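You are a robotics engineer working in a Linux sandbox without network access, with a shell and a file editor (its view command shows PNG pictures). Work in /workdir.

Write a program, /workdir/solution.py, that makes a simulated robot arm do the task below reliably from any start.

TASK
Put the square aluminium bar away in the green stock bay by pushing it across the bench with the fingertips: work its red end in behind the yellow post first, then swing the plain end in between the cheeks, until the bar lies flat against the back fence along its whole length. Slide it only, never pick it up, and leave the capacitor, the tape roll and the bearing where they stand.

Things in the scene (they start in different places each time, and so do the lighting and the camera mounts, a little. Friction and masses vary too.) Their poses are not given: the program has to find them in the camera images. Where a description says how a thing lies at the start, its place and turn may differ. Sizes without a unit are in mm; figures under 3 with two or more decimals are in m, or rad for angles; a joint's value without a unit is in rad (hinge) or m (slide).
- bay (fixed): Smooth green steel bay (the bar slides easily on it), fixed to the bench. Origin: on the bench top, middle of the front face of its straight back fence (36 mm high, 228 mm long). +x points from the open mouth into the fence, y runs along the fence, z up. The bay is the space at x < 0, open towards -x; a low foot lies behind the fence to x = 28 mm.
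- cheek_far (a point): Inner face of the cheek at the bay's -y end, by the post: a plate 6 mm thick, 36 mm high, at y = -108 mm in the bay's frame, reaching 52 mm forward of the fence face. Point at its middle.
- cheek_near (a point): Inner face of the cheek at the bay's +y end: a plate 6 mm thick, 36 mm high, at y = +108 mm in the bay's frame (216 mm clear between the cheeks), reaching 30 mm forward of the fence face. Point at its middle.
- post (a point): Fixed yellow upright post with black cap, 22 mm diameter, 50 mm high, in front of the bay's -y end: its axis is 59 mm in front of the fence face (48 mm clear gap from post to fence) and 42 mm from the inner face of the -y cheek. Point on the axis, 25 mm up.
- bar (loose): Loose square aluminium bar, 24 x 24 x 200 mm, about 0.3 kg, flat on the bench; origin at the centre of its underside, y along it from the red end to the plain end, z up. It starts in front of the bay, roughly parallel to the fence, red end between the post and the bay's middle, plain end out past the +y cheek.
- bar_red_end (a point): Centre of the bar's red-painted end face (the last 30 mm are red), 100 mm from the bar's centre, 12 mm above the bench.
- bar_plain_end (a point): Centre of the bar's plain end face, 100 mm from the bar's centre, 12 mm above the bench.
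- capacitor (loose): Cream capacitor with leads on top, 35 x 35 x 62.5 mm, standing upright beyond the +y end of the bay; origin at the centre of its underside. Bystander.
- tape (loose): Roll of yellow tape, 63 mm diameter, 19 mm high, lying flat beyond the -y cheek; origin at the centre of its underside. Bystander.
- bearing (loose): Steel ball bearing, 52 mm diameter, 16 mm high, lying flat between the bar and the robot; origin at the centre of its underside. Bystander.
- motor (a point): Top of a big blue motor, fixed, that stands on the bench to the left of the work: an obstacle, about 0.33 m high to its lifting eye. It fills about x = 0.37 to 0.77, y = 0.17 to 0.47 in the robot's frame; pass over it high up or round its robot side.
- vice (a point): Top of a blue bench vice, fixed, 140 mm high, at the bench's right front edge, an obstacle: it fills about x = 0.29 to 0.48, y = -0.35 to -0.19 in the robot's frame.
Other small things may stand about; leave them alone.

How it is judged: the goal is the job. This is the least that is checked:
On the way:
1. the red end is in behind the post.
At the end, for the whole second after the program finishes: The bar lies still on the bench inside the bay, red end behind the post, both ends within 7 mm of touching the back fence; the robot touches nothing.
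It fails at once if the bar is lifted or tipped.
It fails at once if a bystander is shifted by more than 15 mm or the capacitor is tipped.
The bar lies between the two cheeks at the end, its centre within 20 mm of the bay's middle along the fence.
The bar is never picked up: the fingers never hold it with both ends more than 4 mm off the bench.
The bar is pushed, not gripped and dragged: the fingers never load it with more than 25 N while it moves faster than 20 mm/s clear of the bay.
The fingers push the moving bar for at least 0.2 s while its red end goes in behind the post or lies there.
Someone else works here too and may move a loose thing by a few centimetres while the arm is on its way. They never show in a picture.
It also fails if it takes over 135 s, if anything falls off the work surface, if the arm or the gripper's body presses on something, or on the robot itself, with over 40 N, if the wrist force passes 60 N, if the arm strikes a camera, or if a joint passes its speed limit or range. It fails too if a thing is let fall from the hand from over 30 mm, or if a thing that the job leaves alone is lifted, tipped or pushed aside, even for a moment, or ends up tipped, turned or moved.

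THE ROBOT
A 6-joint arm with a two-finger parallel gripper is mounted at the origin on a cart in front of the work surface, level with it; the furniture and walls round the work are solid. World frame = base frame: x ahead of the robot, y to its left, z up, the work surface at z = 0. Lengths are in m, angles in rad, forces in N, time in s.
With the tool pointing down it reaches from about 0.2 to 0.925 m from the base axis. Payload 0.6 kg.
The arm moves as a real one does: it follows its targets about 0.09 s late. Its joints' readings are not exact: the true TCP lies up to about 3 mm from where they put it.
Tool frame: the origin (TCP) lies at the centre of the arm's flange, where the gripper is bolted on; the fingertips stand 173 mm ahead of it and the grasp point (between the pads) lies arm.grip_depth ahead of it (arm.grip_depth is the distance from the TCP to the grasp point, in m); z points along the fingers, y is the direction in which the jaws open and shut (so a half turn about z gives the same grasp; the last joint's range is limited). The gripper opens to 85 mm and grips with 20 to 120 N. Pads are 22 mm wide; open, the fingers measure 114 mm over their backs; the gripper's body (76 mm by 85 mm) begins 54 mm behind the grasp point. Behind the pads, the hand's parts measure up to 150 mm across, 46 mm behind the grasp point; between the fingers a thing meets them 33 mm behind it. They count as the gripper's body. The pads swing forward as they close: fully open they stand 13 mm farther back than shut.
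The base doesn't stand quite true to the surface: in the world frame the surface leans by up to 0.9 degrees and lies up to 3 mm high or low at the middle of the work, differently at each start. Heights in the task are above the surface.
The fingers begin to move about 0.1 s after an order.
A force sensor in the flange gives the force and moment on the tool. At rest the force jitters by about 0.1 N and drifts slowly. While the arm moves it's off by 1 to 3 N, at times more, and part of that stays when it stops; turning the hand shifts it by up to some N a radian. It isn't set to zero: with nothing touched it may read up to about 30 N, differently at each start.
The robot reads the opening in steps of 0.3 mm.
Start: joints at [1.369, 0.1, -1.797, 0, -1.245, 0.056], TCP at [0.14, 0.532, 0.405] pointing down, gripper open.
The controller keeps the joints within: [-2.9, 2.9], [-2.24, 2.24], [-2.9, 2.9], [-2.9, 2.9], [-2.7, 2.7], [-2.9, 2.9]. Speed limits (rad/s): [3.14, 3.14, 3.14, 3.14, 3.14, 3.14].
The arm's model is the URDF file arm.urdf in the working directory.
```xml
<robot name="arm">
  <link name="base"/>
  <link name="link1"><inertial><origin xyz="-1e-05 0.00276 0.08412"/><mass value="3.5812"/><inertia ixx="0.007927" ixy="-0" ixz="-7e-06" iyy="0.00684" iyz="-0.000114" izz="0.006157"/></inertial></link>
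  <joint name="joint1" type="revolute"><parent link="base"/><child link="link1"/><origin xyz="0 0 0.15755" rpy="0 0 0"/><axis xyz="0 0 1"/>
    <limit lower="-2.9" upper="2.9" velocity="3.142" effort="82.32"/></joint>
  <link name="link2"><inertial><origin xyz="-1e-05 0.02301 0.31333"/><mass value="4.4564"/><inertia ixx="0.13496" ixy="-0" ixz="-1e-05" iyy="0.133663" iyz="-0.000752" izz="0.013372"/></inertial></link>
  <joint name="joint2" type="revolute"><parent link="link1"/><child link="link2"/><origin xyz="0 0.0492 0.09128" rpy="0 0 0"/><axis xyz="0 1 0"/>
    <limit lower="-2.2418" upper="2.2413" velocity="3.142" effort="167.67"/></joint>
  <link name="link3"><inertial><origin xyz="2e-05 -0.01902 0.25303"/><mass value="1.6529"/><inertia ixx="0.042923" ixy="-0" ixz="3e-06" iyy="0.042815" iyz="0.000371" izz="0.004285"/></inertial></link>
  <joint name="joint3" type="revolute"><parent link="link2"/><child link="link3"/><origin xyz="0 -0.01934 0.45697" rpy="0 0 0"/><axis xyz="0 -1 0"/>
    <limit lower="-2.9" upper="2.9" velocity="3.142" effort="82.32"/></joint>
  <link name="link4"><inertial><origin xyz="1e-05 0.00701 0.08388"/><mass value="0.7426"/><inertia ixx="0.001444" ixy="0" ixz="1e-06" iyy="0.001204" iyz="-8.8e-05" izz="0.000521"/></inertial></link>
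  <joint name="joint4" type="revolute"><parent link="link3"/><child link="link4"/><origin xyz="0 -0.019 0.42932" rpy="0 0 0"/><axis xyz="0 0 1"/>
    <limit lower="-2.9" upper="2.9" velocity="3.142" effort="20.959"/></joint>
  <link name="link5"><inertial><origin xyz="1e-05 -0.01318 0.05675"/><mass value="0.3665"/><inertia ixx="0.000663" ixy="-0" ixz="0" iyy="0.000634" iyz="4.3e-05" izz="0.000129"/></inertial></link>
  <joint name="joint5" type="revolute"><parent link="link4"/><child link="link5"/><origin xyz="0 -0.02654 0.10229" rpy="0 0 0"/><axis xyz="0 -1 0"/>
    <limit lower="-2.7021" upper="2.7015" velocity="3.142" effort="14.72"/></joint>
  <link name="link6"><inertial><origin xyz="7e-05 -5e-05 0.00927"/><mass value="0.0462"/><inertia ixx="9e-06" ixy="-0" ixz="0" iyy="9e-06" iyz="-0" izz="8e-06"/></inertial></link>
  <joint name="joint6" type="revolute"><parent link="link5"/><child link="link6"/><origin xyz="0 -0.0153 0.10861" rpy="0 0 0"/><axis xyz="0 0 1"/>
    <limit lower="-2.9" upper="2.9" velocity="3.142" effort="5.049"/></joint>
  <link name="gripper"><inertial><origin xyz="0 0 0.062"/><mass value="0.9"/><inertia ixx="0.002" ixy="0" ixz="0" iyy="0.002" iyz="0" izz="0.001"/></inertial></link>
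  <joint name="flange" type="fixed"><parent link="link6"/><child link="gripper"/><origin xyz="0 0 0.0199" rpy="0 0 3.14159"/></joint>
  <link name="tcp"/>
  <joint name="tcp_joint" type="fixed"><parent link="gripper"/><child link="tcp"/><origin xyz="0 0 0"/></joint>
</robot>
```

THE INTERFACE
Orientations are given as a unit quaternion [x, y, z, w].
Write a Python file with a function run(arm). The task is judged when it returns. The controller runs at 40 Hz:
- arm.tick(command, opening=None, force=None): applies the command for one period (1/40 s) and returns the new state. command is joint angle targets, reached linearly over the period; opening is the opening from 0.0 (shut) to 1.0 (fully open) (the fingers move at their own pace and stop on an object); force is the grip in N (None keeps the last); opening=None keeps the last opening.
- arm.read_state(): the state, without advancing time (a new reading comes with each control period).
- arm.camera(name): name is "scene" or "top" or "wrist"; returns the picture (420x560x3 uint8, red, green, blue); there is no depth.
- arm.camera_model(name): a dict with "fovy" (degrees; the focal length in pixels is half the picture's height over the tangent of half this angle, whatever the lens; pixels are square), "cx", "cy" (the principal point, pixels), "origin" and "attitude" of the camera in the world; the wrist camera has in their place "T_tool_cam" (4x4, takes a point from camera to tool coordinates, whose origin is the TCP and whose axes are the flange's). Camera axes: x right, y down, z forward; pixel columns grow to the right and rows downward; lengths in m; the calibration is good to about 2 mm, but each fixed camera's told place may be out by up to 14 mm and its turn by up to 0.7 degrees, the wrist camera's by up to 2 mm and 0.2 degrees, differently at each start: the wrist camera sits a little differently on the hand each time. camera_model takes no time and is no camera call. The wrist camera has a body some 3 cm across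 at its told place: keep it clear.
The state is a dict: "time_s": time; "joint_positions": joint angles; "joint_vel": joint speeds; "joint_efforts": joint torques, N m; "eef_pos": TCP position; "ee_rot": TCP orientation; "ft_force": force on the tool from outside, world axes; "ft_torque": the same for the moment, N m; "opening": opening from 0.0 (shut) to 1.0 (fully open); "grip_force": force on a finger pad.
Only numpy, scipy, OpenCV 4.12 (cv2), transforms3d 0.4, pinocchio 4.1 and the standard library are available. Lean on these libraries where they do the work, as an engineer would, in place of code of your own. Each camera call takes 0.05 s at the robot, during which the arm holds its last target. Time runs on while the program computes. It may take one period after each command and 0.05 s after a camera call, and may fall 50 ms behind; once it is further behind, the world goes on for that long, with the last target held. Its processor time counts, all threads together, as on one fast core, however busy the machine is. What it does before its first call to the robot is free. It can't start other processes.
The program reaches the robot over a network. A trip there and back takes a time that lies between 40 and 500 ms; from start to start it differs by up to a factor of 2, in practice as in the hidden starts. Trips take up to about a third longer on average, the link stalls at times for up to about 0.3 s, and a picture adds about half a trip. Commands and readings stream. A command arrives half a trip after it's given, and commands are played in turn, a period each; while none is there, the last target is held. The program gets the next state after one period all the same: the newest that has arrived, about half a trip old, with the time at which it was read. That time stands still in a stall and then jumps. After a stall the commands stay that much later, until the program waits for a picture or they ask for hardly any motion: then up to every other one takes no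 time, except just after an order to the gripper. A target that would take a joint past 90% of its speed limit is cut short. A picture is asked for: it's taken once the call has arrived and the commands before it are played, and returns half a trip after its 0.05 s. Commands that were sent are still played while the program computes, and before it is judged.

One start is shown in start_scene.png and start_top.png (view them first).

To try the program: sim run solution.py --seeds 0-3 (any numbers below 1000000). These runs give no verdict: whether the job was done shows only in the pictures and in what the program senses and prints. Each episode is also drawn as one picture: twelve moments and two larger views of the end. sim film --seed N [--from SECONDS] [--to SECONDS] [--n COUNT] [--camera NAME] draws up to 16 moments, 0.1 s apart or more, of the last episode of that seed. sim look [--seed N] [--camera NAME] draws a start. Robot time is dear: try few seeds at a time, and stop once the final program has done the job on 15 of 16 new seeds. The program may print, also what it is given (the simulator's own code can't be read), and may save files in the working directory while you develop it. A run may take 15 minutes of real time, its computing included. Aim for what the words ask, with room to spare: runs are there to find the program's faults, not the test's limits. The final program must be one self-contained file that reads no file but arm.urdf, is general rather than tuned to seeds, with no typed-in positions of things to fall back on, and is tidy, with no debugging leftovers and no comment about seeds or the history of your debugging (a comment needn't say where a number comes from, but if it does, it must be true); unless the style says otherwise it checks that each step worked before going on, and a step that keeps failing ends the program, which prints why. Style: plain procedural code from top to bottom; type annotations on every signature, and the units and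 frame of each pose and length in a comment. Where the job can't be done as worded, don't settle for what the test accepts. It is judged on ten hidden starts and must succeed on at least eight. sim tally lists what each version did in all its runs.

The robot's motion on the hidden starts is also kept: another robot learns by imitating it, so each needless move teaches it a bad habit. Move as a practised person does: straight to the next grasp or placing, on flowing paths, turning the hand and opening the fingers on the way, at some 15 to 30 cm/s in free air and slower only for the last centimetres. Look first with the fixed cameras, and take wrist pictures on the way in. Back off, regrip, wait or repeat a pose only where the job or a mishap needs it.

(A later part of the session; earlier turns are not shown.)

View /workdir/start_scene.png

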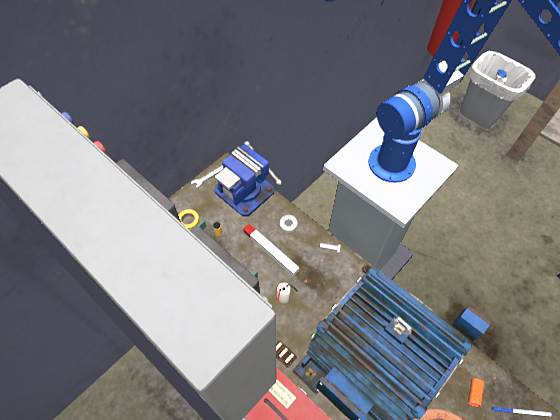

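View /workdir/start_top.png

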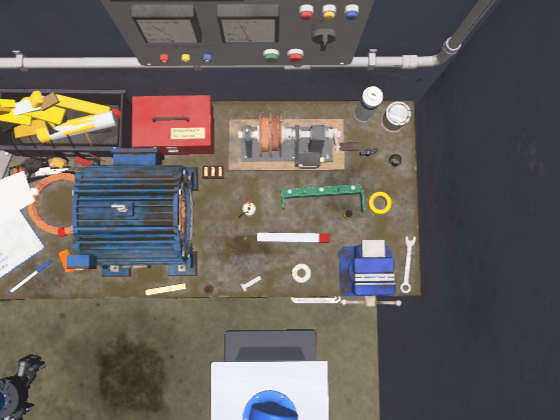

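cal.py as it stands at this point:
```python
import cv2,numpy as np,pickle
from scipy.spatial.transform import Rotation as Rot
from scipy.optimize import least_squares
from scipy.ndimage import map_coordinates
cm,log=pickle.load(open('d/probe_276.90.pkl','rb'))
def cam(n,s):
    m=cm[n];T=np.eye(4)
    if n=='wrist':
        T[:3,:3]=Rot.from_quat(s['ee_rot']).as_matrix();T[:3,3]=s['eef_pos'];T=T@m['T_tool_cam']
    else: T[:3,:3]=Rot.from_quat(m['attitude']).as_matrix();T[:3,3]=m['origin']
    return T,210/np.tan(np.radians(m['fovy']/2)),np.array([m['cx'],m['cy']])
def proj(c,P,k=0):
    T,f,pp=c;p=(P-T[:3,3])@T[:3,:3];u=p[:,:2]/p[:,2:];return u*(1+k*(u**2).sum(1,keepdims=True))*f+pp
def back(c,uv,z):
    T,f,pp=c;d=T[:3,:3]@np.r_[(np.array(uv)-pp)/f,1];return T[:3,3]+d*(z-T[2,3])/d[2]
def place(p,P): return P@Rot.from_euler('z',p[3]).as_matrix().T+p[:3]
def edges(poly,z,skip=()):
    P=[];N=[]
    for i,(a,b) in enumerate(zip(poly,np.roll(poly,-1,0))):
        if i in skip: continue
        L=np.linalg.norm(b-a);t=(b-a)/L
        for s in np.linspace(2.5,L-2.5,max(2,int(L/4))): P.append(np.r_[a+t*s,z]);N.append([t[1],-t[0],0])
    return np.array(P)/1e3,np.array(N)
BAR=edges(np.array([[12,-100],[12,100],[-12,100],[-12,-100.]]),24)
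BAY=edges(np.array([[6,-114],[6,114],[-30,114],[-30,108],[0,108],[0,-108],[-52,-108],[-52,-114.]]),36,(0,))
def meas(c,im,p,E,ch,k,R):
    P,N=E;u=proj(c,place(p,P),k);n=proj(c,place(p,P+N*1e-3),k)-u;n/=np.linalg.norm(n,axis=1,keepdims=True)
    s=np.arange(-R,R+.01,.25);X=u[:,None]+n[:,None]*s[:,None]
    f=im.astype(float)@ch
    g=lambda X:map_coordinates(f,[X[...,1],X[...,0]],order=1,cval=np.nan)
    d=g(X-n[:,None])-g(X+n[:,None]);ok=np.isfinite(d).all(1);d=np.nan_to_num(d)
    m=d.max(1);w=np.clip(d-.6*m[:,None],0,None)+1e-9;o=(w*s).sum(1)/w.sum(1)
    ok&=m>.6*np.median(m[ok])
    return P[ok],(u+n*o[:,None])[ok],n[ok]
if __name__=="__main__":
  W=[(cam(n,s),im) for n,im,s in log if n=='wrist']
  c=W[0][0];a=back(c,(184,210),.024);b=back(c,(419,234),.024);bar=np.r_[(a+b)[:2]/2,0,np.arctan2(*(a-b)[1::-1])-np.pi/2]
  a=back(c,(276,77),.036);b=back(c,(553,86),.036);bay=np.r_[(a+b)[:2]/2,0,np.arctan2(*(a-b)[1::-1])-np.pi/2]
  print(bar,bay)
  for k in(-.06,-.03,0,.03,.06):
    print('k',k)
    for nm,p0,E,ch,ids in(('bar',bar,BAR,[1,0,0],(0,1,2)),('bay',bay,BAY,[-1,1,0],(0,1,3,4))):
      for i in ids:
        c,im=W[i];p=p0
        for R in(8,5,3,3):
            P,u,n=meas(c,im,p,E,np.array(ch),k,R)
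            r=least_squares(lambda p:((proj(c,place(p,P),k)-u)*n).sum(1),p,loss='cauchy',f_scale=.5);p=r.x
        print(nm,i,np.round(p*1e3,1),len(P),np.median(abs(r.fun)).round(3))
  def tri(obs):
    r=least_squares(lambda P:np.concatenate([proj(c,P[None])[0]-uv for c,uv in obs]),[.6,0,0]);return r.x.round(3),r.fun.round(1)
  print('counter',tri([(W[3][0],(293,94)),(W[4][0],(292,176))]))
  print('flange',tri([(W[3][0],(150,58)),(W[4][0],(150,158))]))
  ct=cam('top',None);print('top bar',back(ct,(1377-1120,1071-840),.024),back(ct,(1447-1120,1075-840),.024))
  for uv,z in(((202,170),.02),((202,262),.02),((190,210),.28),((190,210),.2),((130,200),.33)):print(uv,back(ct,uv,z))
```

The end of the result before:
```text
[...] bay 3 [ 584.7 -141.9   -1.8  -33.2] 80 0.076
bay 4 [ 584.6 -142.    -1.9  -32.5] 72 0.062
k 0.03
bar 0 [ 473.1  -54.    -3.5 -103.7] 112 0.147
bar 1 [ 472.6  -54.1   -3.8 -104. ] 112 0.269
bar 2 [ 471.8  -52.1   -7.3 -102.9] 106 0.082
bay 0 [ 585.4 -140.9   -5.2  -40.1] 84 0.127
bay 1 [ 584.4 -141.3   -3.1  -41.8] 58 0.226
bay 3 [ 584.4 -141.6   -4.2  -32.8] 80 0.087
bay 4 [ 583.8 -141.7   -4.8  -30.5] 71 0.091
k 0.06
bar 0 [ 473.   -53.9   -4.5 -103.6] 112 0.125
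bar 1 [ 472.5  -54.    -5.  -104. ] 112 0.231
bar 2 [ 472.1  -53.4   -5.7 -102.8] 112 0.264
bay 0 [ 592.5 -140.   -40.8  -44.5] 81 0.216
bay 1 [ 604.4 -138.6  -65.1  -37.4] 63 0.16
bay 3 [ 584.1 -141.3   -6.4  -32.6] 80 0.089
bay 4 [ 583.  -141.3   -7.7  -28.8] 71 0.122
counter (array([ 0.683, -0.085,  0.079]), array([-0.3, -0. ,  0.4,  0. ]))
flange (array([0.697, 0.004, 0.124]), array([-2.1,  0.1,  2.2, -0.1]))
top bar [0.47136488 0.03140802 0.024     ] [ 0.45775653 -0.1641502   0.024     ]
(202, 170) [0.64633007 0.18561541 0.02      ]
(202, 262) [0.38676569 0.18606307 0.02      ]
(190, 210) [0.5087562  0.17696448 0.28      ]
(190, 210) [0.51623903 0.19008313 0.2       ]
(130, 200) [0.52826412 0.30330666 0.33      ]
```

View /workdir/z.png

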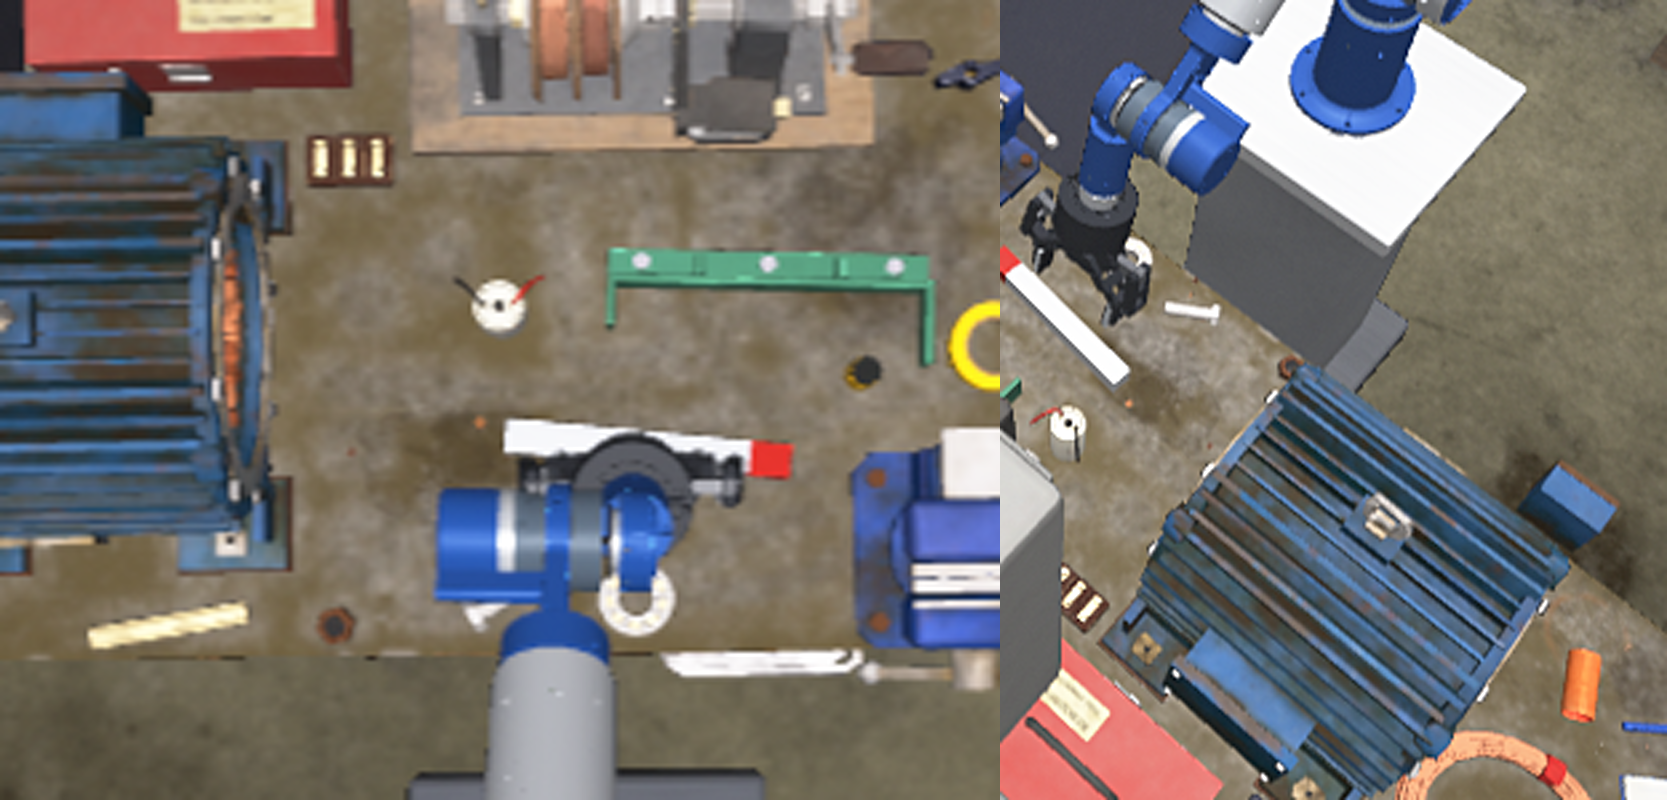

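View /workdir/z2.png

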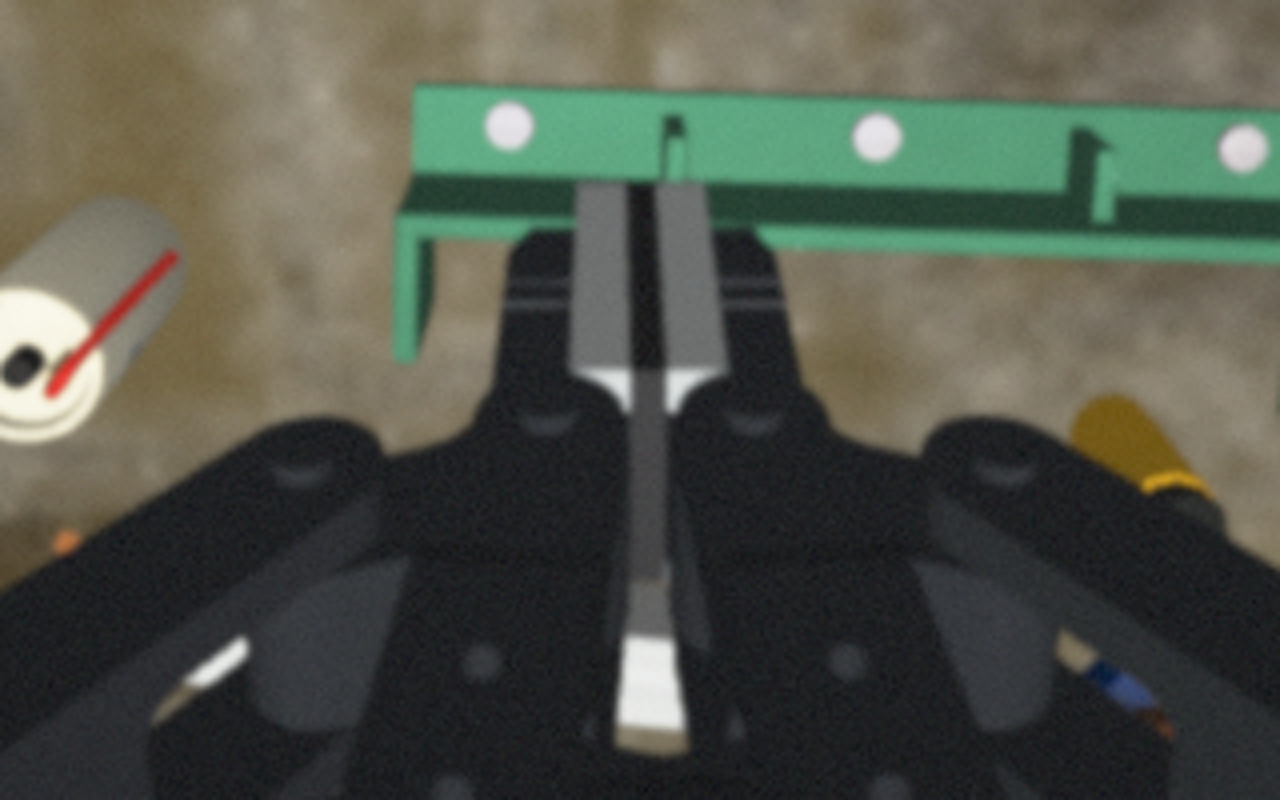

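```bash
cd /workdir; cat > solution.py <<'E'
"""Push the aluminium bar into the stock bay with the fingertips.

Three pushes, each checked with the wrist camera:
  1. angle: both open fingertips push the bar's side until its red end points into the gap behind the post;
  2. feed:  the shut fingers push the plain end, so that the red end slides in behind the post;
  3. swing: the shut fingers push the bar's side until it lies against the fence.

Lengths are in m, angles in rad, forces in N and times in s. Frames: world (the robot's base), tool, bay and
bar, as in the task; the bar's +x is its side towards the fence. Poses are arrays:
  pose  [x, y, z, yaw]              a frame within its parent frame
  hand  [x, y, z, yaw, tilt, lean]  the middle of the shut fingertips, and the hand's turn (see hand_rotation)
"""
import itertools
from types import SimpleNamespace
from typing import Any

import cv2
import numpy as np
import pinocchio as pin
from scipy.interpolate import BPoly
from scipy.ndimage import map_coordinates
from scipy.optimize import least_squares
from scipy.spatial.transform import Rotation

# Sizes of things, m.
HALF_LENGTH, HALF_WIDTH, BAR_HEIGHT, RED_LENGTH = 0.100, 0.012, 0.024, 0.030
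BAY_HEIGHT, BAY_HALF_SPAN, POST_RADIUS = 0.036, 0.108, 0.011
POST = np.array([-0.059, -0.066])            # m, bay frame: the post's axis
NEAR_CHEEK_TIP = np.array([-0.030, 0.111])   # m, bay frame
VICE_EDGE = -0.19                            # m, world y of the vice's side towards the work
# Outlines of the top faces, anticlockwise; m, each in its own frame.
BAR_OUTLINE = np.array([[12, -100], [12, 100], [-12, 100], [-12, -100]]) / 1000
BAY_OUTLINE = np.array([[6, -114], [6, 114], [-30, 114], [-30, 108],
                        [0, 108], [0, -108], [-52, -108], [-52, -114]]) / 1000
# Bystanders near the hand's path: inner and outer radius of the bright top, and its height; m.
CAPACITOR = (0.005, 0.0175, 0.0625)
BEARING = (0.013, 0.026, 0.016)

# Points of the hand; m, tool frame.
FINGERTIP = np.array([0.0, 0.0, 0.173])
SHUT_EDGE = np.array([0.011, 0.0, 0.173])      # leading edge of the shut fingertips
OPEN_EDGE = np.array([0.011, 0.0, 0.160])      # midway between the leading edges of the open fingertips
FINGER_BACK = np.array([0.0, 0.0143, 0.158])   # back of the shut finger that meets the plain end's top edge
OPEN_FINGER_Y, KNUCKLE_Y = 0.050, 0.075        # m, tool y of an open finger's middle and of the widest part

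TILT = 0.28          # rad: the fingers point forward, which keeps the camera back from what stands behind the bay
LEAN = 0.25          # rad: at the plain end the wrist leans away from the motor
PUSH_HEIGHT = 0.014  # m above the bench, of the fingertips' leading edge
HOVER_HEIGHT = 0.042  # m above the bench, of that edge for the last look before coming down
STANDOFF = 0.010     # m between fingers and bar before a push
RED_CORNER_GOAL = np.array([-0.003, -0.0975])  # m, bay frame: the red end's fence-side corner after the feed
SEAT_OVERTRAVEL = 0.001                        # m that the swing may go on past the fence's seen place

PERIOD = 1 / 40
TRAVEL_SPEED, NEAR_SPEED, PUSH_SPEED, SEAT_SPEED = 0.28, 0.15, 0.05, 0.005  # m/s
TURN_SPEED = 0.9                     # rad/s
SEAT_FORCE, JAM_FORCE = 7.0, 20.0    # N
ATTEMPTS = 3


class TaskError(Exception):
    """A step has failed for good."""


# ---------------------------------------------------------------- geometry

def place(pose: np.ndarray, points: Any) -> np.ndarray:
    """Take points (m, xy or xyz, in the frame `pose`) to that pose's parent frame."""
    points = np.asarray(points, float)
    size = points.shape[-1]
    cos, sin = np.cos(pose[3]), np.sin(pose[3])
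    return points @ np.array([[cos, sin, 0], [-sin, cos, 0], [0, 0, 1]])[:size, :size] + pose[:size]


def invert(pose: np.ndarray) -> np.ndarray:
    """Pose of the parent frame within the frame `pose` (m, rad)."""
    return np.r_[place(np.array([0, 0, 0, -pose[3]]), -pose[:3]), -pose[3]]


def compose(pose: np.ndarray, inner: np.ndarray) -> np.ndarray:
    """Take a pose or hand pose (m, rad, in the frame `pose`) to that pose's parent frame."""
    return np.r_[place(pose, inner[:3]), pose[3] + inner[3], inner[4:]]


def bar_distance(bar: np.ndarray, point: np.ndarray) -> float:
    """Distance (m) along the bench from the bar's outline to a point (m, xy, in the frame the bar is given in)."""
    outside = np.abs(place(invert(bar), point)) - [HALF_WIDTH, HALF_LENGTH]
    return float(np.linalg.norm(np.maximum(outside, 0)))


def hand_rotation(yaw: float, tilt: float, lean: float) -> np.ndarray:
    """Tool axes for fingers that point down, tilted towards +x and leant towards +y, then turned by yaw (rad)."""
    return Rotation.from_euler("ZXY", [yaw, lean, -tilt]).as_matrix() @ np.diag([1.0, -1.0, -1.0])


def hand_at(bar: np.ndarray, tool_point: np.ndarray, bar_point: Any, lean: float = 0.0) -> np.ndarray:
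    """Hand pose, square to the bar and in the frame the bar is given in, that puts
    tool_point (m, tool frame) on bar_point (m, bar frame)."""
    tip = np.asarray(bar_point) - hand_rotation(0.0, TILT, lean) @ (tool_point - FINGERTIP)
    return compose(bar, np.r_[tip, 0.0, TILT, lean])


def hand_at_side(bar: np.ndarray, edge: np.ndarray, along: float, gap: float = 0.0,
                 height: float = PUSH_HEIGHT) -> np.ndarray:
    """Hand pose with the fingertip edge (m, tool frame) `gap` off the bar's front side, at `along` (m, bar y)."""
    return hand_at(bar, edge, [-HALF_WIDTH - gap, along, height])


def hand_at_end(bar: np.ndarray, gap: float = 0.0, aside: float = 0.0) -> np.ndarray:
    """Hand pose with the shut fingers' back `gap` (m) off the plain end, and `aside` (m) in front of the bar's axis."""
    return hand_at(bar, FINGER_BACK, [-aside, HALF_LENGTH + gap, BAR_HEIGHT], LEAN)


# ---------------------------------------------------------------- motion

def connect(arm: Any) -> SimpleNamespace:
    """The arm with its model and its last targets: joints (rad) and hand (m, rad, world frame)."""
    model = pin.buildModelFromUrdf("arm.urdf")
    state = arm.read_state()
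    axes = Rotation.from_quat(state["ee_rot"]).as_matrix()
    yaw, lean, pitch = Rotation.from_matrix(axes @ np.diag([1.0, -1.0, -1.0])).as_euler("ZXY")
    return SimpleNamespace(arm=arm, model=model, data=model.createData(), tcp=model.getFrameId("tcp"),
                           joints=np.array(state["joint_positions"]),
                           hand=np.r_[state["eef_pos"] + axes @ FINGERTIP, yaw, -pitch, lean])


def command(robot: SimpleNamespace, hand: np.ndarray, opening: float | None = None) -> dict:
    """Command a hand pose (m, rad, world frame) close to the last one for one period; returns the state."""
    axes = hand_rotation(*hand[3:])
    target = pin.SE3(axes, hand[:3] - axes @ FINGERTIP)
    joints = robot.joints.copy()
    for _ in range(20):
        pin.framesForwardKinematics(robot.model, robot.data, joints)
        error = pin.log6(robot.data.oMf[robot.tcp].actInv(target)).vector
        if np.linalg.norm(error) < 1e-6:
            break
        joints += np.linalg.solve(pin.computeFrameJacobian(robot.model, robot.data, joints, robot.tcp), error)
    else:
        raise TaskError("the hand cannot reach its next pose")
    if np.any(joints < robot.model.lowerPositionLimit) or np.any(joints > robot.model.upperPositionLimit):
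        raise TaskError("the next pose is outside a joint's range")
    robot.joints, robot.hand = joints, hand
    return robot.arm.tick(joints, opening)


def trajectory(start: np.ndarray, legs: list[tuple[np.ndarray, float]], blend: float) -> np.ndarray:
    """Hand poses (m, rad, world frame), one per period, through legs of (hand pose, speed in m/s).
    Start, stop and corners are rounded over `blend` (s)."""
    poses = np.array([start] + [hand for hand, _ in legs])
    steps = np.diff(poses, axis=0)
    durations = np.maximum(np.linalg.norm(steps[:, :3], axis=1) / [speed for _, speed in legs],
                           np.linalg.norm(steps[:, 3:], axis=1) / TURN_SPEED)
    knots = np.r_[0.0, np.cumsum(durations + 1e-6)]
    window = np.hanning(round(blend / PERIOD) + 2)[1:-1]
    times = np.arange(-blend, knots[-1] + blend + PERIOD, PERIOD)
    return np.column_stack([np.convolve(np.interp(times, knots, column), window / window.sum(), "valid")
                            for column in poses.T])


def move(robot: SimpleNamespace, legs: list[tuple[np.ndarray, float]], blend: float = 0.3,
         shut_above: float | None = None, seat: bool = False) -> None:
    """Go through legs of (hand pose in the world frame, speed in m/s) in one motion.
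    The fingers shut once their tips are above `shut_above` (m, world z). With `seat`, the motion ends when the
    bar is felt to be home. On a jam the hand gives way along its path; the caller's next look shows the outcome."""
    path = trajectory(robot.hand, legs, blend)
    rest_force = robot.arm.read_state()["ft_force"]
    for index, hand in enumerate(path):
        state = command(robot, hand, 0.0 if shut_above is not None and hand[2] > shut_above else None)
        force = np.linalg.norm(state["ft_force"] - rest_force)
        if seat and force > SEAT_FORCE and np.linalg.norm(hand[:3] - path[-1, :3]) < 0.004:
            return
        if force > JAM_FORCE:
            print(f"jam of {force:.0f} N: giving way")
            for earlier in path[max(index - round(1.0 / PERIOD), 0):index][::-1]:
                command(robot, earlier)
            return


# ---------------------------------------------------------------- vision

def take_picture(robot: SimpleNamespace, name: str) -> SimpleNamespace:
    """A picture, with the 3x4 matrix that takes world points (m) to its pixels."""
    lens = robot.arm.camera_model(name)
    if name == "wrist":
        for _ in range(4):  # the arm trails its targets
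            command(robot, robot.hand)
        image = robot.arm.camera(name)
        state = robot.arm.read_state()
        tool = pin.XYZQUATToSE3(np.r_[state["eef_pos"], state["ee_rot"]])
        camera = tool.homogeneous @ lens["T_tool_cam"]
    else:
        image = robot.arm.camera(name)
        camera = pin.XYZQUATToSE3(np.r_[lens["origin"], lens["attitude"]]).homogeneous
    focal = image.shape[0] / 2 / np.tan(np.radians(lens["fovy"]) / 2)
    intrinsics = np.array([[focal, 0, lens["cx"]], [0, focal, lens["cy"]], [0, 0, 1]])
    red, green, blue = cv2.split(image.astype(np.float32))
    return SimpleNamespace(matrix=intrinsics @ np.linalg.inv(camera)[:3], red=red, green=green,
                           greenness=np.maximum(green - red, 0), redness=np.maximum(red - green - 40, 0),
                           whiteness=np.minimum(np.minimum(red, green), blue))


def project(view: SimpleNamespace, points: np.ndarray) -> np.ndarray:
    """Pixels (column, row) of points (m, world frame)."""
    rays = points @ view.matrix[:, :3].T + view.matrix[:, 3]
    return rays[:, :2] / rays[:, 2:]


def search(view: SimpleNamespace, layers: list[tuple[np.ndarray, np.ndarray]], guess: np.ndarray, height: float,
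           reach: float, turns: Any) -> tuple[np.ndarray, float]:
    """Match plan-view templates of a top face `height` (m) above the bench, given as (picture channel, template),
    within `reach` (m) and `turns` (rad) of `guess`. Returns the best pose (m, rad, world) and its correlation."""
    template = cv2.merge([layer for _, layer in layers])
    image = cv2.merge([channel for channel, _ in layers])
    margin = round(reach / CELL)
    size = np.array(template.shape[1::-1]) + 2 * margin
    corners = np.array([[0, 0], [1, 0], [1, 1], [0, 1]]) * (size - 1)
    face = np.c_[(corners - (size - 1) / 2) * CELL, np.full(4, height)]
    best, best_score = guess, -1.0
    for turn in turns:
        frame = guess + [0, 0, 0, turn]
        warp = cv2.getPerspectiveTransform(np.float32(project(view, place(frame, face))), np.float32(corners))
        plan = cv2.warpPerspective(image, warp, tuple(size.tolist()), borderValue=cv2.mean(image))
        _, score, _, cell = cv2.minMaxLoc(cv2.matchTemplate(plan, template, cv2.TM_CCOEFF_NORMED))
        if score > best_score:
            best, best_score = compose(frame, np.r_[(np.array(cell) - margin) * CELL, 0, 0]), score
    return best, best_score


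def template_grid(half_x: float, half_y: float) -> list[np.ndarray]:
    """x and y (m, the thing's own frame) of the cells of a template centred on its origin."""
    return np.meshgrid(*[np.arange(-round(half / CELL), round(half / CELL) + 1) * CELL for half in (half_x, half_y)])


def edge_points(outline: np.ndarray, height: float) -> tuple[np.ndarray, np.ndarray]:
    """Points (m) along an open anticlockwise chain of corners at `height` (m), and their outward normals."""
    points, normals = [], []
    for start, end in itertools.pairwise(outline):
        length = np.linalg.norm(end - start)
        along = (end - start) / length
        for distance in np.linspace(0.0025, length - 0.0025, int(np.clip(length / 0.002, 4, 30))):
            points.append([*(start + distance * along), height])
            normals.append([along[1], -along[0], 0.0])
    return np.array(points), np.array(normals)


def find_edges(view: SimpleNamespace, channel: np.ndarray, pose: np.ndarray, points: np.ndarray,
               normals: np.ndarray, reach: float) -> np.ndarray:
    """Find where `channel` falls most steeply across each edge point (m, frame `pose`), within `reach` (pixels).
    One row for each clear edge: the point (3), its normal in the picture (2), the pixel found (2)."""
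    pixels = project(view, place(pose, points))
    across = project(view, place(pose, points + 0.001 * normals)) - pixels
    across /= np.linalg.norm(across, axis=1, keepdims=True)
    offsets = np.arange(-reach - 1, reach + 1.1, 0.25)
    lines = pixels[:, None] + across[:, None] * offsets[:, None]
    profiles = map_coordinates(channel, [lines[..., 1], lines[..., 0]], order=1, cval=np.nan)
    falls = profiles[:, :-8] - profiles[:, 8:]
    steepest = np.nan_to_num(falls.max(axis=1))
    clear = steepest > max(8.0, 0.5 * np.percentile(steepest, 90))
    weights = np.maximum(falls[clear] - 0.7 * steepest[clear, None], 0)
    found = pixels[clear] + across[clear] * (weights @ offsets[4:-4] / weights.sum(axis=1))[:, None]
    return np.c_[points[clear], across[clear], found]


def fit_edges(view: SimpleNamespace, edges: list[tuple[np.ndarray, np.ndarray, np.ndarray]], guess: np.ndarray,
              height_doubt: float, name: str) -> np.ndarray:
    """Refine a pose (m, rad, world frame) on edges given as (picture channel, points, normals).
    `height_doubt` (m) is how far the guess's z may be out."""
    def misfit(values: np.ndarray, found: np.ndarray) -> np.ndarray:
        """Pixels by which the edges miss; values[4] is the blur's widening of a face, in pixels."""
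        return ((project(view, place(values[:4], found[:, :3])) - found[:, 5:]) * found[:, 3:5]).sum(1) + values[4]

    def cost(values: np.ndarray, found: np.ndarray, softness: float) -> np.ndarray:
        """Robust edge misfits, followed by the pull towards the guess."""
        miss = misfit(values, found)
        pull = (values - np.r_[guess, 0.0]) / [0.01, 0.01, height_doubt, 0.1, 0.5]
        return np.r_[miss / np.sqrt(1 + (miss / softness) ** 2), pull]

    values = np.r_[guess, 0.0]
    for reach, softness in ((7, 5.0), (4, 2.0), (3, 1.0)):
        found = np.vstack([find_edges(view, channel, values[:4], points, normals, reach)
                           for channel, points, normals in edges])
        values = least_squares(cost, values, args=(found, softness), method="lm" if len(found) else "trf").x
    agreeing = found[np.abs(misfit(values, found)) < 1.0]
    print("   fit", name, np.round(values * 1000, 1), len(agreeing), len(found))
    if len(agreeing) < max(20, 0.6 * len(found)):
        raise TaskError(f"the {name}'s edges are not clear in the wrist picture")
    return values[:4]


def match_bay(view: SimpleNamespace, guess: np.ndarray, reach: float, turns: np.ndarray) -> np.ndarray:
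    """Rough pose of the bay (m, rad, world frame), within `reach` (m) and `turns` (rad) of `guess`."""
    x, y = template_grid(0.060, 0.124)
    inside = [cv2.pointPolygonTest(np.float32(BAY_OUTLINE), point, False) >= 0 for point in zip(x.flat, y.flat)]
    foot = (x > 0) & (x < 0.028) & (np.abs(y) < BAY_HALF_SPAN)
    template = np.float32(np.reshape(inside, x.shape) + 0.7 * foot).clip(0, 1)
    bay, score = search(view, [(view.greenness, template)], guess, BAY_HEIGHT, reach, turns)
    print("   bay score", round(score, 2), np.round(bay * 1000, 1))
    if score < 0.4:
        raise TaskError("the bay is not to be seen")
    return bay


def spot_bay(view: SimpleNamespace) -> np.ndarray:
    """Rough pose of the bay (m, rad, world frame), which is the largest green thing in the top picture."""
    count, _, stats, centres = cv2.connectedComponentsWithStats(np.uint8(
        (view.greenness > 25) & (view.green > view.blue)))
    if count < 2:
        raise TaskError("nothing green in the top picture")
    pixel = centres[1 + np.argmax(stats[1:, cv2.CC_STAT_AREA])]
    plane = np.c_[view.matrix[:, :2], view.matrix[:, 2] * BAY_HEIGHT + view.matrix[:, 3]]
    x, y, scale = np.linalg.solve(plane, np.r_[pixel, 1.0])
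    return match_bay(view, np.array([x / scale, y / scale, 0.0, 0.0]), 0.03, np.arange(-0.6, 0.61, 0.04))


def fit_bay(view: SimpleNamespace, guess: np.ndarray, height_doubt: float) -> np.ndarray:
    """Pose of the bay (m, rad, world frame) from its rim, leaving out the edge against the green foot."""
    rim = edge_points(np.roll(BAY_OUTLINE, -1, axis=0), BAY_HEIGHT)
    return fit_edges(view, [(view.greenness, *rim)], guess, height_doubt, "bay")


def find_bar(view: SimpleNamespace, guess: np.ndarray, height_doubt: float) -> np.ndarray:
    """Pose of the bar (m, rad, world frame), within some centimetres of `guess`."""
    x, y = template_grid(HALF_WIDTH + 0.01, HALF_LENGTH + 0.01)
    paint = RED_LENGTH - HALF_LENGTH  # m, bar y where the red paint stops
    body = (np.abs(x) < HALF_WIDTH + CELL / 2) & (np.abs(y) < HALF_LENGTH + CELL / 2)
    layers = [(view.whiteness, np.float32(body * np.where(y > paint, 1.0, -0.6))),
              (view.redness, np.float32(body & (y <= paint)))]
    bar, _ = search(view, layers, guess, BAR_HEIGHT, 0.07, np.arange(-0.48, 0.49, 0.08))
    bar, score = search(view, layers, bar, BAR_HEIGHT, 0.01, np.arange(-0.06, 0.061, 0.015))
    print("   bar score", round(score, 2), np.round(bar * 1000, 1))
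    if score < 0.45:
        raise TaskError("the bar is not to be seen")
    outline = edge_points(BAR_OUTLINE[[0, 1, 2, 3, 0]], BAR_HEIGHT)
    paint_line = edge_points(np.array([[-HALF_WIDTH, paint], [HALF_WIDTH, paint]]), BAR_HEIGHT)
    return fit_edges(view, [(view.red, *outline), (view.green, *paint_line)], bar, height_doubt, "bar")


def find_ring(view: SimpleNamespace, shape: tuple[float, float, float], guess: np.ndarray,
              reach: float) -> np.ndarray | None:
    """Pose (m, world frame) of a round bystander within `reach` (m) of `guess`, or None if it is not in view."""
    inner, outer, height = shape
    radius = np.hypot(*template_grid(outer + 0.008, outer + 0.008))
    pose, score = search(view, [(view.green, np.float32((radius > inner) & (radius < outer)))],
                         guess, height, reach, [0.0])
    print("   ring score", outer, round(score, 2), np.round(pose * 1000, 1))
    return pose if score > 0.65 else None


def survey(robot: SimpleNamespace) -> SimpleNamespace:
    """Rough poses (m, rad, world frame) of the bay, the bar and the bystanders, from the top camera.
    The task puts the bar in front of the bay, the capacitor beyond its +y end and the bearing before the bar."""
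    view = take_picture(robot, "top")
    bay = spot_bay(view)
    bar = match_bar(view, compose(bay, np.array([POST[0] - 0.05, BAY_HALF_SPAN - 0.03, 0, 0])))
    capacitor = find_ring(view, CAPACITOR, compose(bay, np.array([0, BAY_HALF_SPAN + 0.08, 0, 0])), 0.07)
    bearing = find_ring(view, BEARING, compose(bar, np.array([-0.11, 0, 0, 0])), 0.09)
    if capacitor is None or bearing is None:
        raise TaskError("the capacitor or the bearing is not to be seen")
    return SimpleNamespace(bay=bay, bar=bar, capacitor=capacitor, bearing=bearing)


def look(robot: SimpleNamespace, scene: SimpleNamespace, first: bool = False) -> np.ndarray:
    """Update the scene from a wrist picture; returns the bar's pose (m, rad, bay frame).
    The first look also takes out the top camera's error and measures the bench's height."""
    view = take_picture(robot, "wrist")
    before = scene.bay
    if first:
        scene.bay = fit_bay(view, match_bay(view, before, 0.05, np.arange(-0.09, 0.091, 0.015)), 0.01)
    else:
        scene.bay = fit_bay(view, before, 0.0001)
    scene.bar, scene.capacitor, scene.bearing = (compose(scene.bay, compose(invert(before), pose))
                                                 for pose in (scene.bar, scene.capacitor, scene.bearing))
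    scene.bar = fit_bar(view, match_bar(view, scene.bar), 0.005 if first else 0.0005)
    if (capacitor := find_ring(view, CAPACITOR, scene.capacitor, 0.05)) is not None:
        scene.capacitor = capacitor
    if (bearing := find_ring(view, BEARING, scene.bearing, 0.05)) is not None:
        scene.bearing = bearing
    bar = compose(invert(scene.bay), scene.bar)
    print("look", round(robot.arm.read_state()["time_s"], 2), np.round(bar[:3] * 1000, 1), np.degrees(bar[3]).round(1), np.round(place(bar, BAR_OUTLINE[:2]) * 1000, 1).tolist())
    return bar


# ---------------------------------------------------------------- planning

def fed_along_axis(bar: np.ndarray) -> np.ndarray:
    """The bar (m, rad, bay frame) once slid along its own axis until its red end is deep enough in the bay."""
    travel = (place(bar, BAR_OUTLINE[0])[1] - RED_CORNER_GOAL[1]) / np.cos(bar[3])
    return compose(bar, np.array([0, -travel, 0, 0]))


def lined_up(bar: np.ndarray) -> bool:
    """Whether the bar (m, rad, bay frame) can be fed: its red end heads behind the post, its side clears the cheek."""
    to_bar = invert(bar)
    post_gap = -place(to_bar, POST)[0] - HALF_WIDTH - POST_RADIUS
    cheek_gap = place(to_bar, NEAR_CHEEK_TIP)[0] - HALF_WIDTH
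    return bool(post_gap > 0.004 and cheek_gap > 0.003 and bar[3] > 0.12)


def angling_arc(bar: np.ndarray, angle: float, drift: float) -> np.ndarray:
    """Poses of the bar (m, rad, bay frame) along an arc that ends at `angle` (rad) to the fence, aimed at the red
    corner's goal. The bar moves at `drift` (rad) to its own normal, and turns no tighter than a push can make it."""
    shares = np.linspace(0, 1, 9)
    yaws = bar[3] + shares * (angle - bar[3])
    headings = (yaws[1:] + yaws[:-1]) / 2 + drift
    unit_arc = np.vstack([[0, 0], np.cumsum(np.c_[np.cos(headings), np.sin(headings)], axis=0) / len(headings)])
    normal = np.array([np.cos(angle), np.sin(angle)])
    length = ((RED_CORNER_GOAL - bar[:2]) @ normal - HALF_WIDTH) / (unit_arc[-1] @ normal)
    length = max(length, 0.9 * HALF_LENGTH * abs(angle - bar[3]))
    return np.c_[bar[:2] + length * unit_arc, np.full(len(yaws), bar[2]), yaws]


def plan_angling(scene: SimpleNamespace) -> list[np.ndarray]:
    """The plainest arc of bar poses (m, rad, world frame) that keeps clear of post, cheek and capacitor."""
    to_bay = invert(scene.bay)
    bar, capacitor = compose(to_bay, scene.bar), place(to_bay, scene.capacitor[:2])
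    best, best_worth, best_room = None, -np.inf, 0.0
    for angle, drift in itertools.product(np.radians([13, 11, 15, 17, 19]), np.radians([0, -15, 10, 20])):
        arc = angling_arc(bar, angle, drift)
        fingers = hand_at_end(arc[-1], STANDOFF)[:2]
        room = min(min(bar_distance(pose, POST) for pose in arc[1:]) - POST_RADIUS,
                   min(bar_distance(pose, NEAR_CHEEK_TIP) for pose in arc[1:]) - 0.003,
                   min(bar_distance(pose, capacitor) for pose in arc[1:]) - CAPACITOR[1],
                   np.linalg.norm(fingers - capacitor) - CAPACITOR[1] - 0.02)
        worth = min(room, 0.010) - 0.02 * abs(angle - np.radians(13)) - 0.01 * abs(drift)
        if lined_up(arc[-1]) and worth > best_worth:
            best, best_worth, best_room = arc, worth, room
    if best_room <= 0:
        raise TaskError("there is no room to angle the bar towards the gap behind the post")
    print("   plan", np.round(best[-1] * 1000, 1), round(best_room * 1000, 1), np.round(capacitor * 1000))
    return [compose(scene.bay, pose) for pose in best]


def plan_landing(scene: SimpleNamespace) -> float:
    """Where along the bar (m, bar y) the open hand comes down: near its middle, clear of bearing and vice."""
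    bearing = place(invert(scene.bar), scene.bearing[:2])
    best, best_worth, best_room = 0.0, -np.inf, 0.0
    for along in np.arange(-0.030, 0.0301, 0.005):
        fingers = np.array([[-HALF_WIDTH - STANDOFF - 0.012, along + side * OPEN_FINGER_Y] for side in (-1, 1)])
        outside = np.maximum(np.abs(fingers - bearing) - [0.012, 0.008], 0)
        room = min(np.linalg.norm(outside, axis=1).min() - BEARING[1],
                   hand_at_side(scene.bar, OPEN_EDGE, along, STANDOFF)[1] - KNUCKLE_Y - VICE_EDGE + 0.02)
        worth = min(room, 0.012) - 0.05 * abs(along + 0.005)
        if worth > best_worth:
            best, best_worth, best_room = along, worth, room
    if best_room < 0.002:
        raise TaskError("there is no room for the fingers in front of the bar")
    return best


# ---------------------------------------------------------------- the job

def approach(robot: SimpleNamespace, scene: SimpleNamespace) -> None:
    """Travel round the robot's side of the motor to above the bar, and come down to just over it, looking twice."""
    overview = hand_at(scene.bay, OPEN_EDGE, [-0.125, 0.035, 0.18])
    start = robot.hand
    bend = np.r_[0.26, overview[1], start[2], overview[3:]]  # m, rad, world: on the robot's side of the motor
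    curve = BPoly(np.array([start, (start + bend) / 2, bend, overview])[:, None], [0, 1])
    move(robot, [(hand, TRAVEL_SPEED) for hand in curve(np.linspace(0, 1, 30)[1:])], blend=0.6)
    look(robot, scene, first=True)
    hover = hand_at_side(scene.bar, OPEN_EDGE, plan_landing(scene), STANDOFF, HOVER_HEIGHT)
    move(robot, [(hover, TRAVEL_SPEED)], blend=0.45)
    look(robot, scene)


def angle_bar(robot: SimpleNamespace, scene: SimpleNamespace) -> float:
    """Push the bar's side with both open fingertips until it is lined up with the gap behind the post.
    Returns how much further ahead (m) the fingertips stand than the camera's calibration makes them."""
    along = plan_landing(scene)
    legs = [(hand_at_side(scene.bar, OPEN_EDGE, along, STANDOFF, HOVER_HEIGHT), NEAR_SPEED),
            (hand_at_side(scene.bar, OPEN_EDGE, along, STANDOFF), NEAR_SPEED / 2)]
    for _ in range(ATTEMPTS):
        arc = plan_angling(scene)
        move(robot, legs + [(hand_at_side(pose, OPEN_EDGE, along), PUSH_SPEED) for pose in arc])
        scene.bar = arc[-1]
        if lined_up(look(robot, scene)):
            lead = place(invert(scene.bar), hand_at_side(scene.bar, OPEN_EDGE, along)[:2])[0] \
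                - place(invert(scene.bar), robot.hand[:2])[0]
            print("   lead", round(lead * 1000, 2))
            return float(np.clip(lead, -0.003, 0.003))
        legs = [(hand_at_side(scene.bar, OPEN_EDGE, along, STANDOFF), PUSH_SPEED)]
    raise TaskError("the bar would not line up with the gap behind the post")


def feed_bar(robot: SimpleNamespace, scene: SimpleNamespace) -> None:
    """Shut the fingers on the way round to the plain end, push the red end in behind the post,
    and come back round to the bar's side."""
    aside = HALF_WIDTH + STANDOFF + 0.014  # m in front of the bar's axis, where the fingers pass along it
    for _ in range(ATTEMPTS):
        fed = fed_along_axis(compose(invert(scene.bay), scene.bar))
        plain_end = place(fed, [0.0, HALF_LENGTH])
        overrun = place(fed, BAR_OUTLINE[0])[0]
        if overrun > 0:  # the red end will meet the fence early and slide along it
            plain_end[0] = min(plain_end[0], NEAR_CHEEK_TIP[0] - 2 * HALF_WIDTH)
            angle = np.arcsin((-HALF_WIDTH - plain_end[0]) / (2 * HALF_LENGTH))
            fed = compose(np.array([0.0, RED_CORNER_GOAL[1], fed[2], angle]), np.r_[-BAR_OUTLINE[0], 0, 0])
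        fed = compose(scene.bay, fed)
        along = place(invert(scene.bar), robot.hand[:2])[1]
        clear = hand_at_side(scene.bar, SHUT_EDGE, along, STANDOFF)
        move(robot, [(clear, NEAR_SPEED / 2),
                     (hand_at_end(scene.bar, STANDOFF, aside), NEAR_SPEED),
                     (hand_at_end(scene.bar, STANDOFF), NEAR_SPEED / 1.5),
                     (hand_at_end(fed, 0.008), PUSH_SPEED),
                     (hand_at_end(fed), PUSH_SPEED / 2)], shut_above=clear[2] - 0.003)
        if robot.arm.read_state()["opening"] > 0.05:
            raise TaskError("the fingers did not shut")
        scene.bar = fed
        move(robot, [(hand_at_end(fed, STANDOFF), NEAR_SPEED / 2),
                     (hand_at_end(fed, STANDOFF, aside), NEAR_SPEED),
                     (hand_at_side(fed, SHUT_EDGE, SWING_POINT, STANDOFF), NEAR_SPEED)])
        bar = look(robot, scene)
        red_corner = place(bar, BAR_OUTLINE[0])
        if red_corner[0] < POST[0] + POST_RADIUS + HALF_WIDTH:
            raise TaskError("the red end has missed the gap behind the post")
        if red_corner[1] + 2 * HALF_LENGTH < BAY_HALF_SPAN - 0.0015:
            return
    raise TaskError("the bar would not go far enough in for its plain end to pass the cheek")


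def swing_bar(robot: SimpleNamespace, scene: SimpleNamespace, lead: float) -> None:
    """Swing the plain end in until the bar is against the fence, then lift the hand away and check.
    `lead` (m) is how much further ahead the fingertips stand than the camera's calibration makes them."""
    legs = []
    for _ in range(ATTEMPTS):
        bar = compose(invert(scene.bay), scene.bar)
        home = compose(scene.bay, np.array([-HALF_WIDTH, bar[1] - np.clip(bar[1], -0.004, 0.004), 0.0, 0.0]))
        move(robot, legs + [(hand_at_side(scene.bar, SHUT_EDGE, SWING_POINT, lead + 0.002), PUSH_SPEED),
                            (hand_at_side(home, SHUT_EDGE, SWING_POINT, lead + 0.002), PUSH_SPEED),
                            (hand_at_side(home, SHUT_EDGE, SWING_POINT, lead - SEAT_OVERTRAVEL), SEAT_SPEED)],
             seat=True)
        scene.bar = home
        move(robot, [(hand_at_side(home, SHUT_EDGE, SWING_POINT, STANDOFF), NEAR_SPEED / 2),
                     (hand_at_side(home, SHUT_EDGE, SWING_POINT, 2 * STANDOFF, 0.09), NEAR_SPEED)])
        bar = look(robot, scene)
        gaps = -place(bar, BAR_OUTLINE[:2])[:, 0]
        if gaps.max() < 0.002 and abs(bar[1]) < 0.012:
            print(f"done: red end {gaps[0] * 1000:.1f} mm and plain end {gaps[1] * 1000:.1f} mm from the fence, "
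                  f"centre {bar[1] * 1000:+.1f} mm from the bay's middle")
            return
        if place(bar, BAR_OUTLINE[1])[1] > BAY_HALF_SPAN + 0.001:
            raise TaskError("the plain end is caught on the cheek")
        lead -= np.clip(gaps.min(), 0.0, 0.002)
        legs = [(hand_at_side(scene.bar, SHUT_EDGE, SWING_POINT, STANDOFF), NEAR_SPEED)]
    raise TaskError("the bar would not lie flat against the fence")


def run(arm: Any) -> None:
    """Do the job, or print why it was given up."""
    robot = connect(arm)
    try:
        scene = survey(robot)
        approach(robot, scene)
        lead = angle_bar(robot, scene)
        feed_bar(robot, scene)
        swing_bar(robot, scene, lead)
    except TaskError as error:
        print(f"stopped: {error}")
E
python - <<'E'
s=open('/workdir/solution.py').read()
s=s.replace('''ATTEMPTS = 3
''','''ATTEMPTS = 3
CELL = 0.002                         # m, side of a template's cell
''').replace('''RED_CORNER_GOAL = np''','''SWING_POINT = 0.035  # m, bar y at which the swing pushes
RED_CORNER_GOAL = np''',1)
s=s.replace("red=red, green=green,","red=red, green=green, blue=blue,")
s=s.replace('''def find_bar(view: SimpleNamespace, guess: np.ndarray, height_doubt: float) -> np.ndarray:
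    """Pose of the bar''','''def match_bar(view: SimpleNamespace, guess: np.ndarray) -> np.ndarray:
    """Rough pose of the bar''')
s=s.replace("    paint = RED_LENGTH - HALF_LENGTH  # m, bar y where the red paint stops\n","").replace("y > paint","y > PAINT_LINE").replace("y <= paint","y <= PAINT_LINE").replace(", paint]",", PAINT_LINE]")
s=s.replace("BAR_HEIGHT, RED_LENGTH = 0.100, 0.012, 0.024, 0.030\n","BAR_HEIGHT = 0.100, 0.012, 0.024\nPAINT_LINE = -0.070                          # m, bar y where the red paint stops\n")
s=s.replace('''seen")
    outline = edge''','''seen")
    return bar


def fit_bar(view: SimpleNamespace, guess: np.ndarray, height_doubt: float) -> np.ndarray:
    """Pose of the bar (m, rad, world frame) from the outline of its top face and the edge of the paint."""
    outline = edge''').replace("*paint_line)], bar,","*paint_line)], guess,")
open('/workdir/solution.py','w').write(s)
E
cat > off.py <<'E'
import pickle,time,numpy as np,solution as S
from types import SimpleNamespace as N
cm,log=pickle.load(open('d/probe_276.90.pkl','rb'))
S.command=lambda *a:None
def rob(i): return N(hand=None,arm=N(camera_model=lambda n:cm[n],camera=lambda n:log[i][1],read_state=lambda:log[i][2]))
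t=time.process_time();sc=S.survey(rob(0));print(time.process_time()-t)
for i in(1,3,4):
    t=time.process_time();S.look(rob(i),sc,i==1);print(time.process_time()-t)
t=time.process_time();S.plan_angling(sc);print(S.plan_landing(sc),time.process_time()-t)
E
python off.py
```

```text
   bay score 0.87 [ 579.6 -151.     0.   -40. ]
   bar score 0.92 [ 467.9  -67.9    0.  -105. ]
   ring score 0.0175 0.88 [565.1  37.8   0.  -40. ]
   ring score 0.026 0.92 [ 364.6  -55.1    0.  -105. ]
0.14734931399999995
   bay score 0.77 [ 582.1 -139.1    0.   -40. ]
   fit bay [ 584.2 -141.     3.9  -30.2 -331.9] 41 41
   bar score 0.9 [ 474.   -55.3    3.9 -110.2]
   fit bar [ 473.5  -54.1   -1.3 -103.5 -224.4] 83 95
   ring score 0.0175 0.83 [567.8  45.6   3.9 -30.2]
   ring score 0.026 0.88 [372.7 -43.6   3.9 -95.2]
look 5.12 [-113.3   83.5   -5.3] -4.2 [[-108.7, -17.1], [-94.0, 182.4]]
0.14889947600000042
   fit bay [ 583.8 -141.3    3.9  -29.5 -339.1] 31 31
   bar score 0.91 [ 472.7  -56.5   -1.3 -102.9]
   fit bar [ 473.1  -54.3   -1.3 -104.1 -421.2] 83 95
   ring score 0.0175 0.77 [567.3  45.2   3.9 -29.5]
   ring score 0.026 0.85 [374.2 -44.3   3.9 -94.5]
look 8.2 [-113.2   83.7   -5.3] -4.3 [[-108.7, -16.9], [-93.8, 182.6]]
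0.10518706600000005
   fit bay [ 584.7 -141.     3.9  -20.5 -271.9] 28 28
   bar score 0.9 [473.2 -54.9  -1.3 -95.2]
   fit bar [ 472.9  -54.    -1.4 -103.5 -570.9] 82 94
   ring score 0.0175 0.56 [568.6  45.4   3.9 -20.5]
   ring score 0.026 0.36 [406.5 -44.5   3.9 -85.5]
look 10.27 [-113.6   84.6   -5.3] -4.8 [[-109.9, -16.0], [-93.4, 183.3]]
0.10294650399999972
   plan [-58.3  88.6  -5.3 226.9] 17.6 [-22. 186.]
-0.004999999999999994 0.03073759400000009
```

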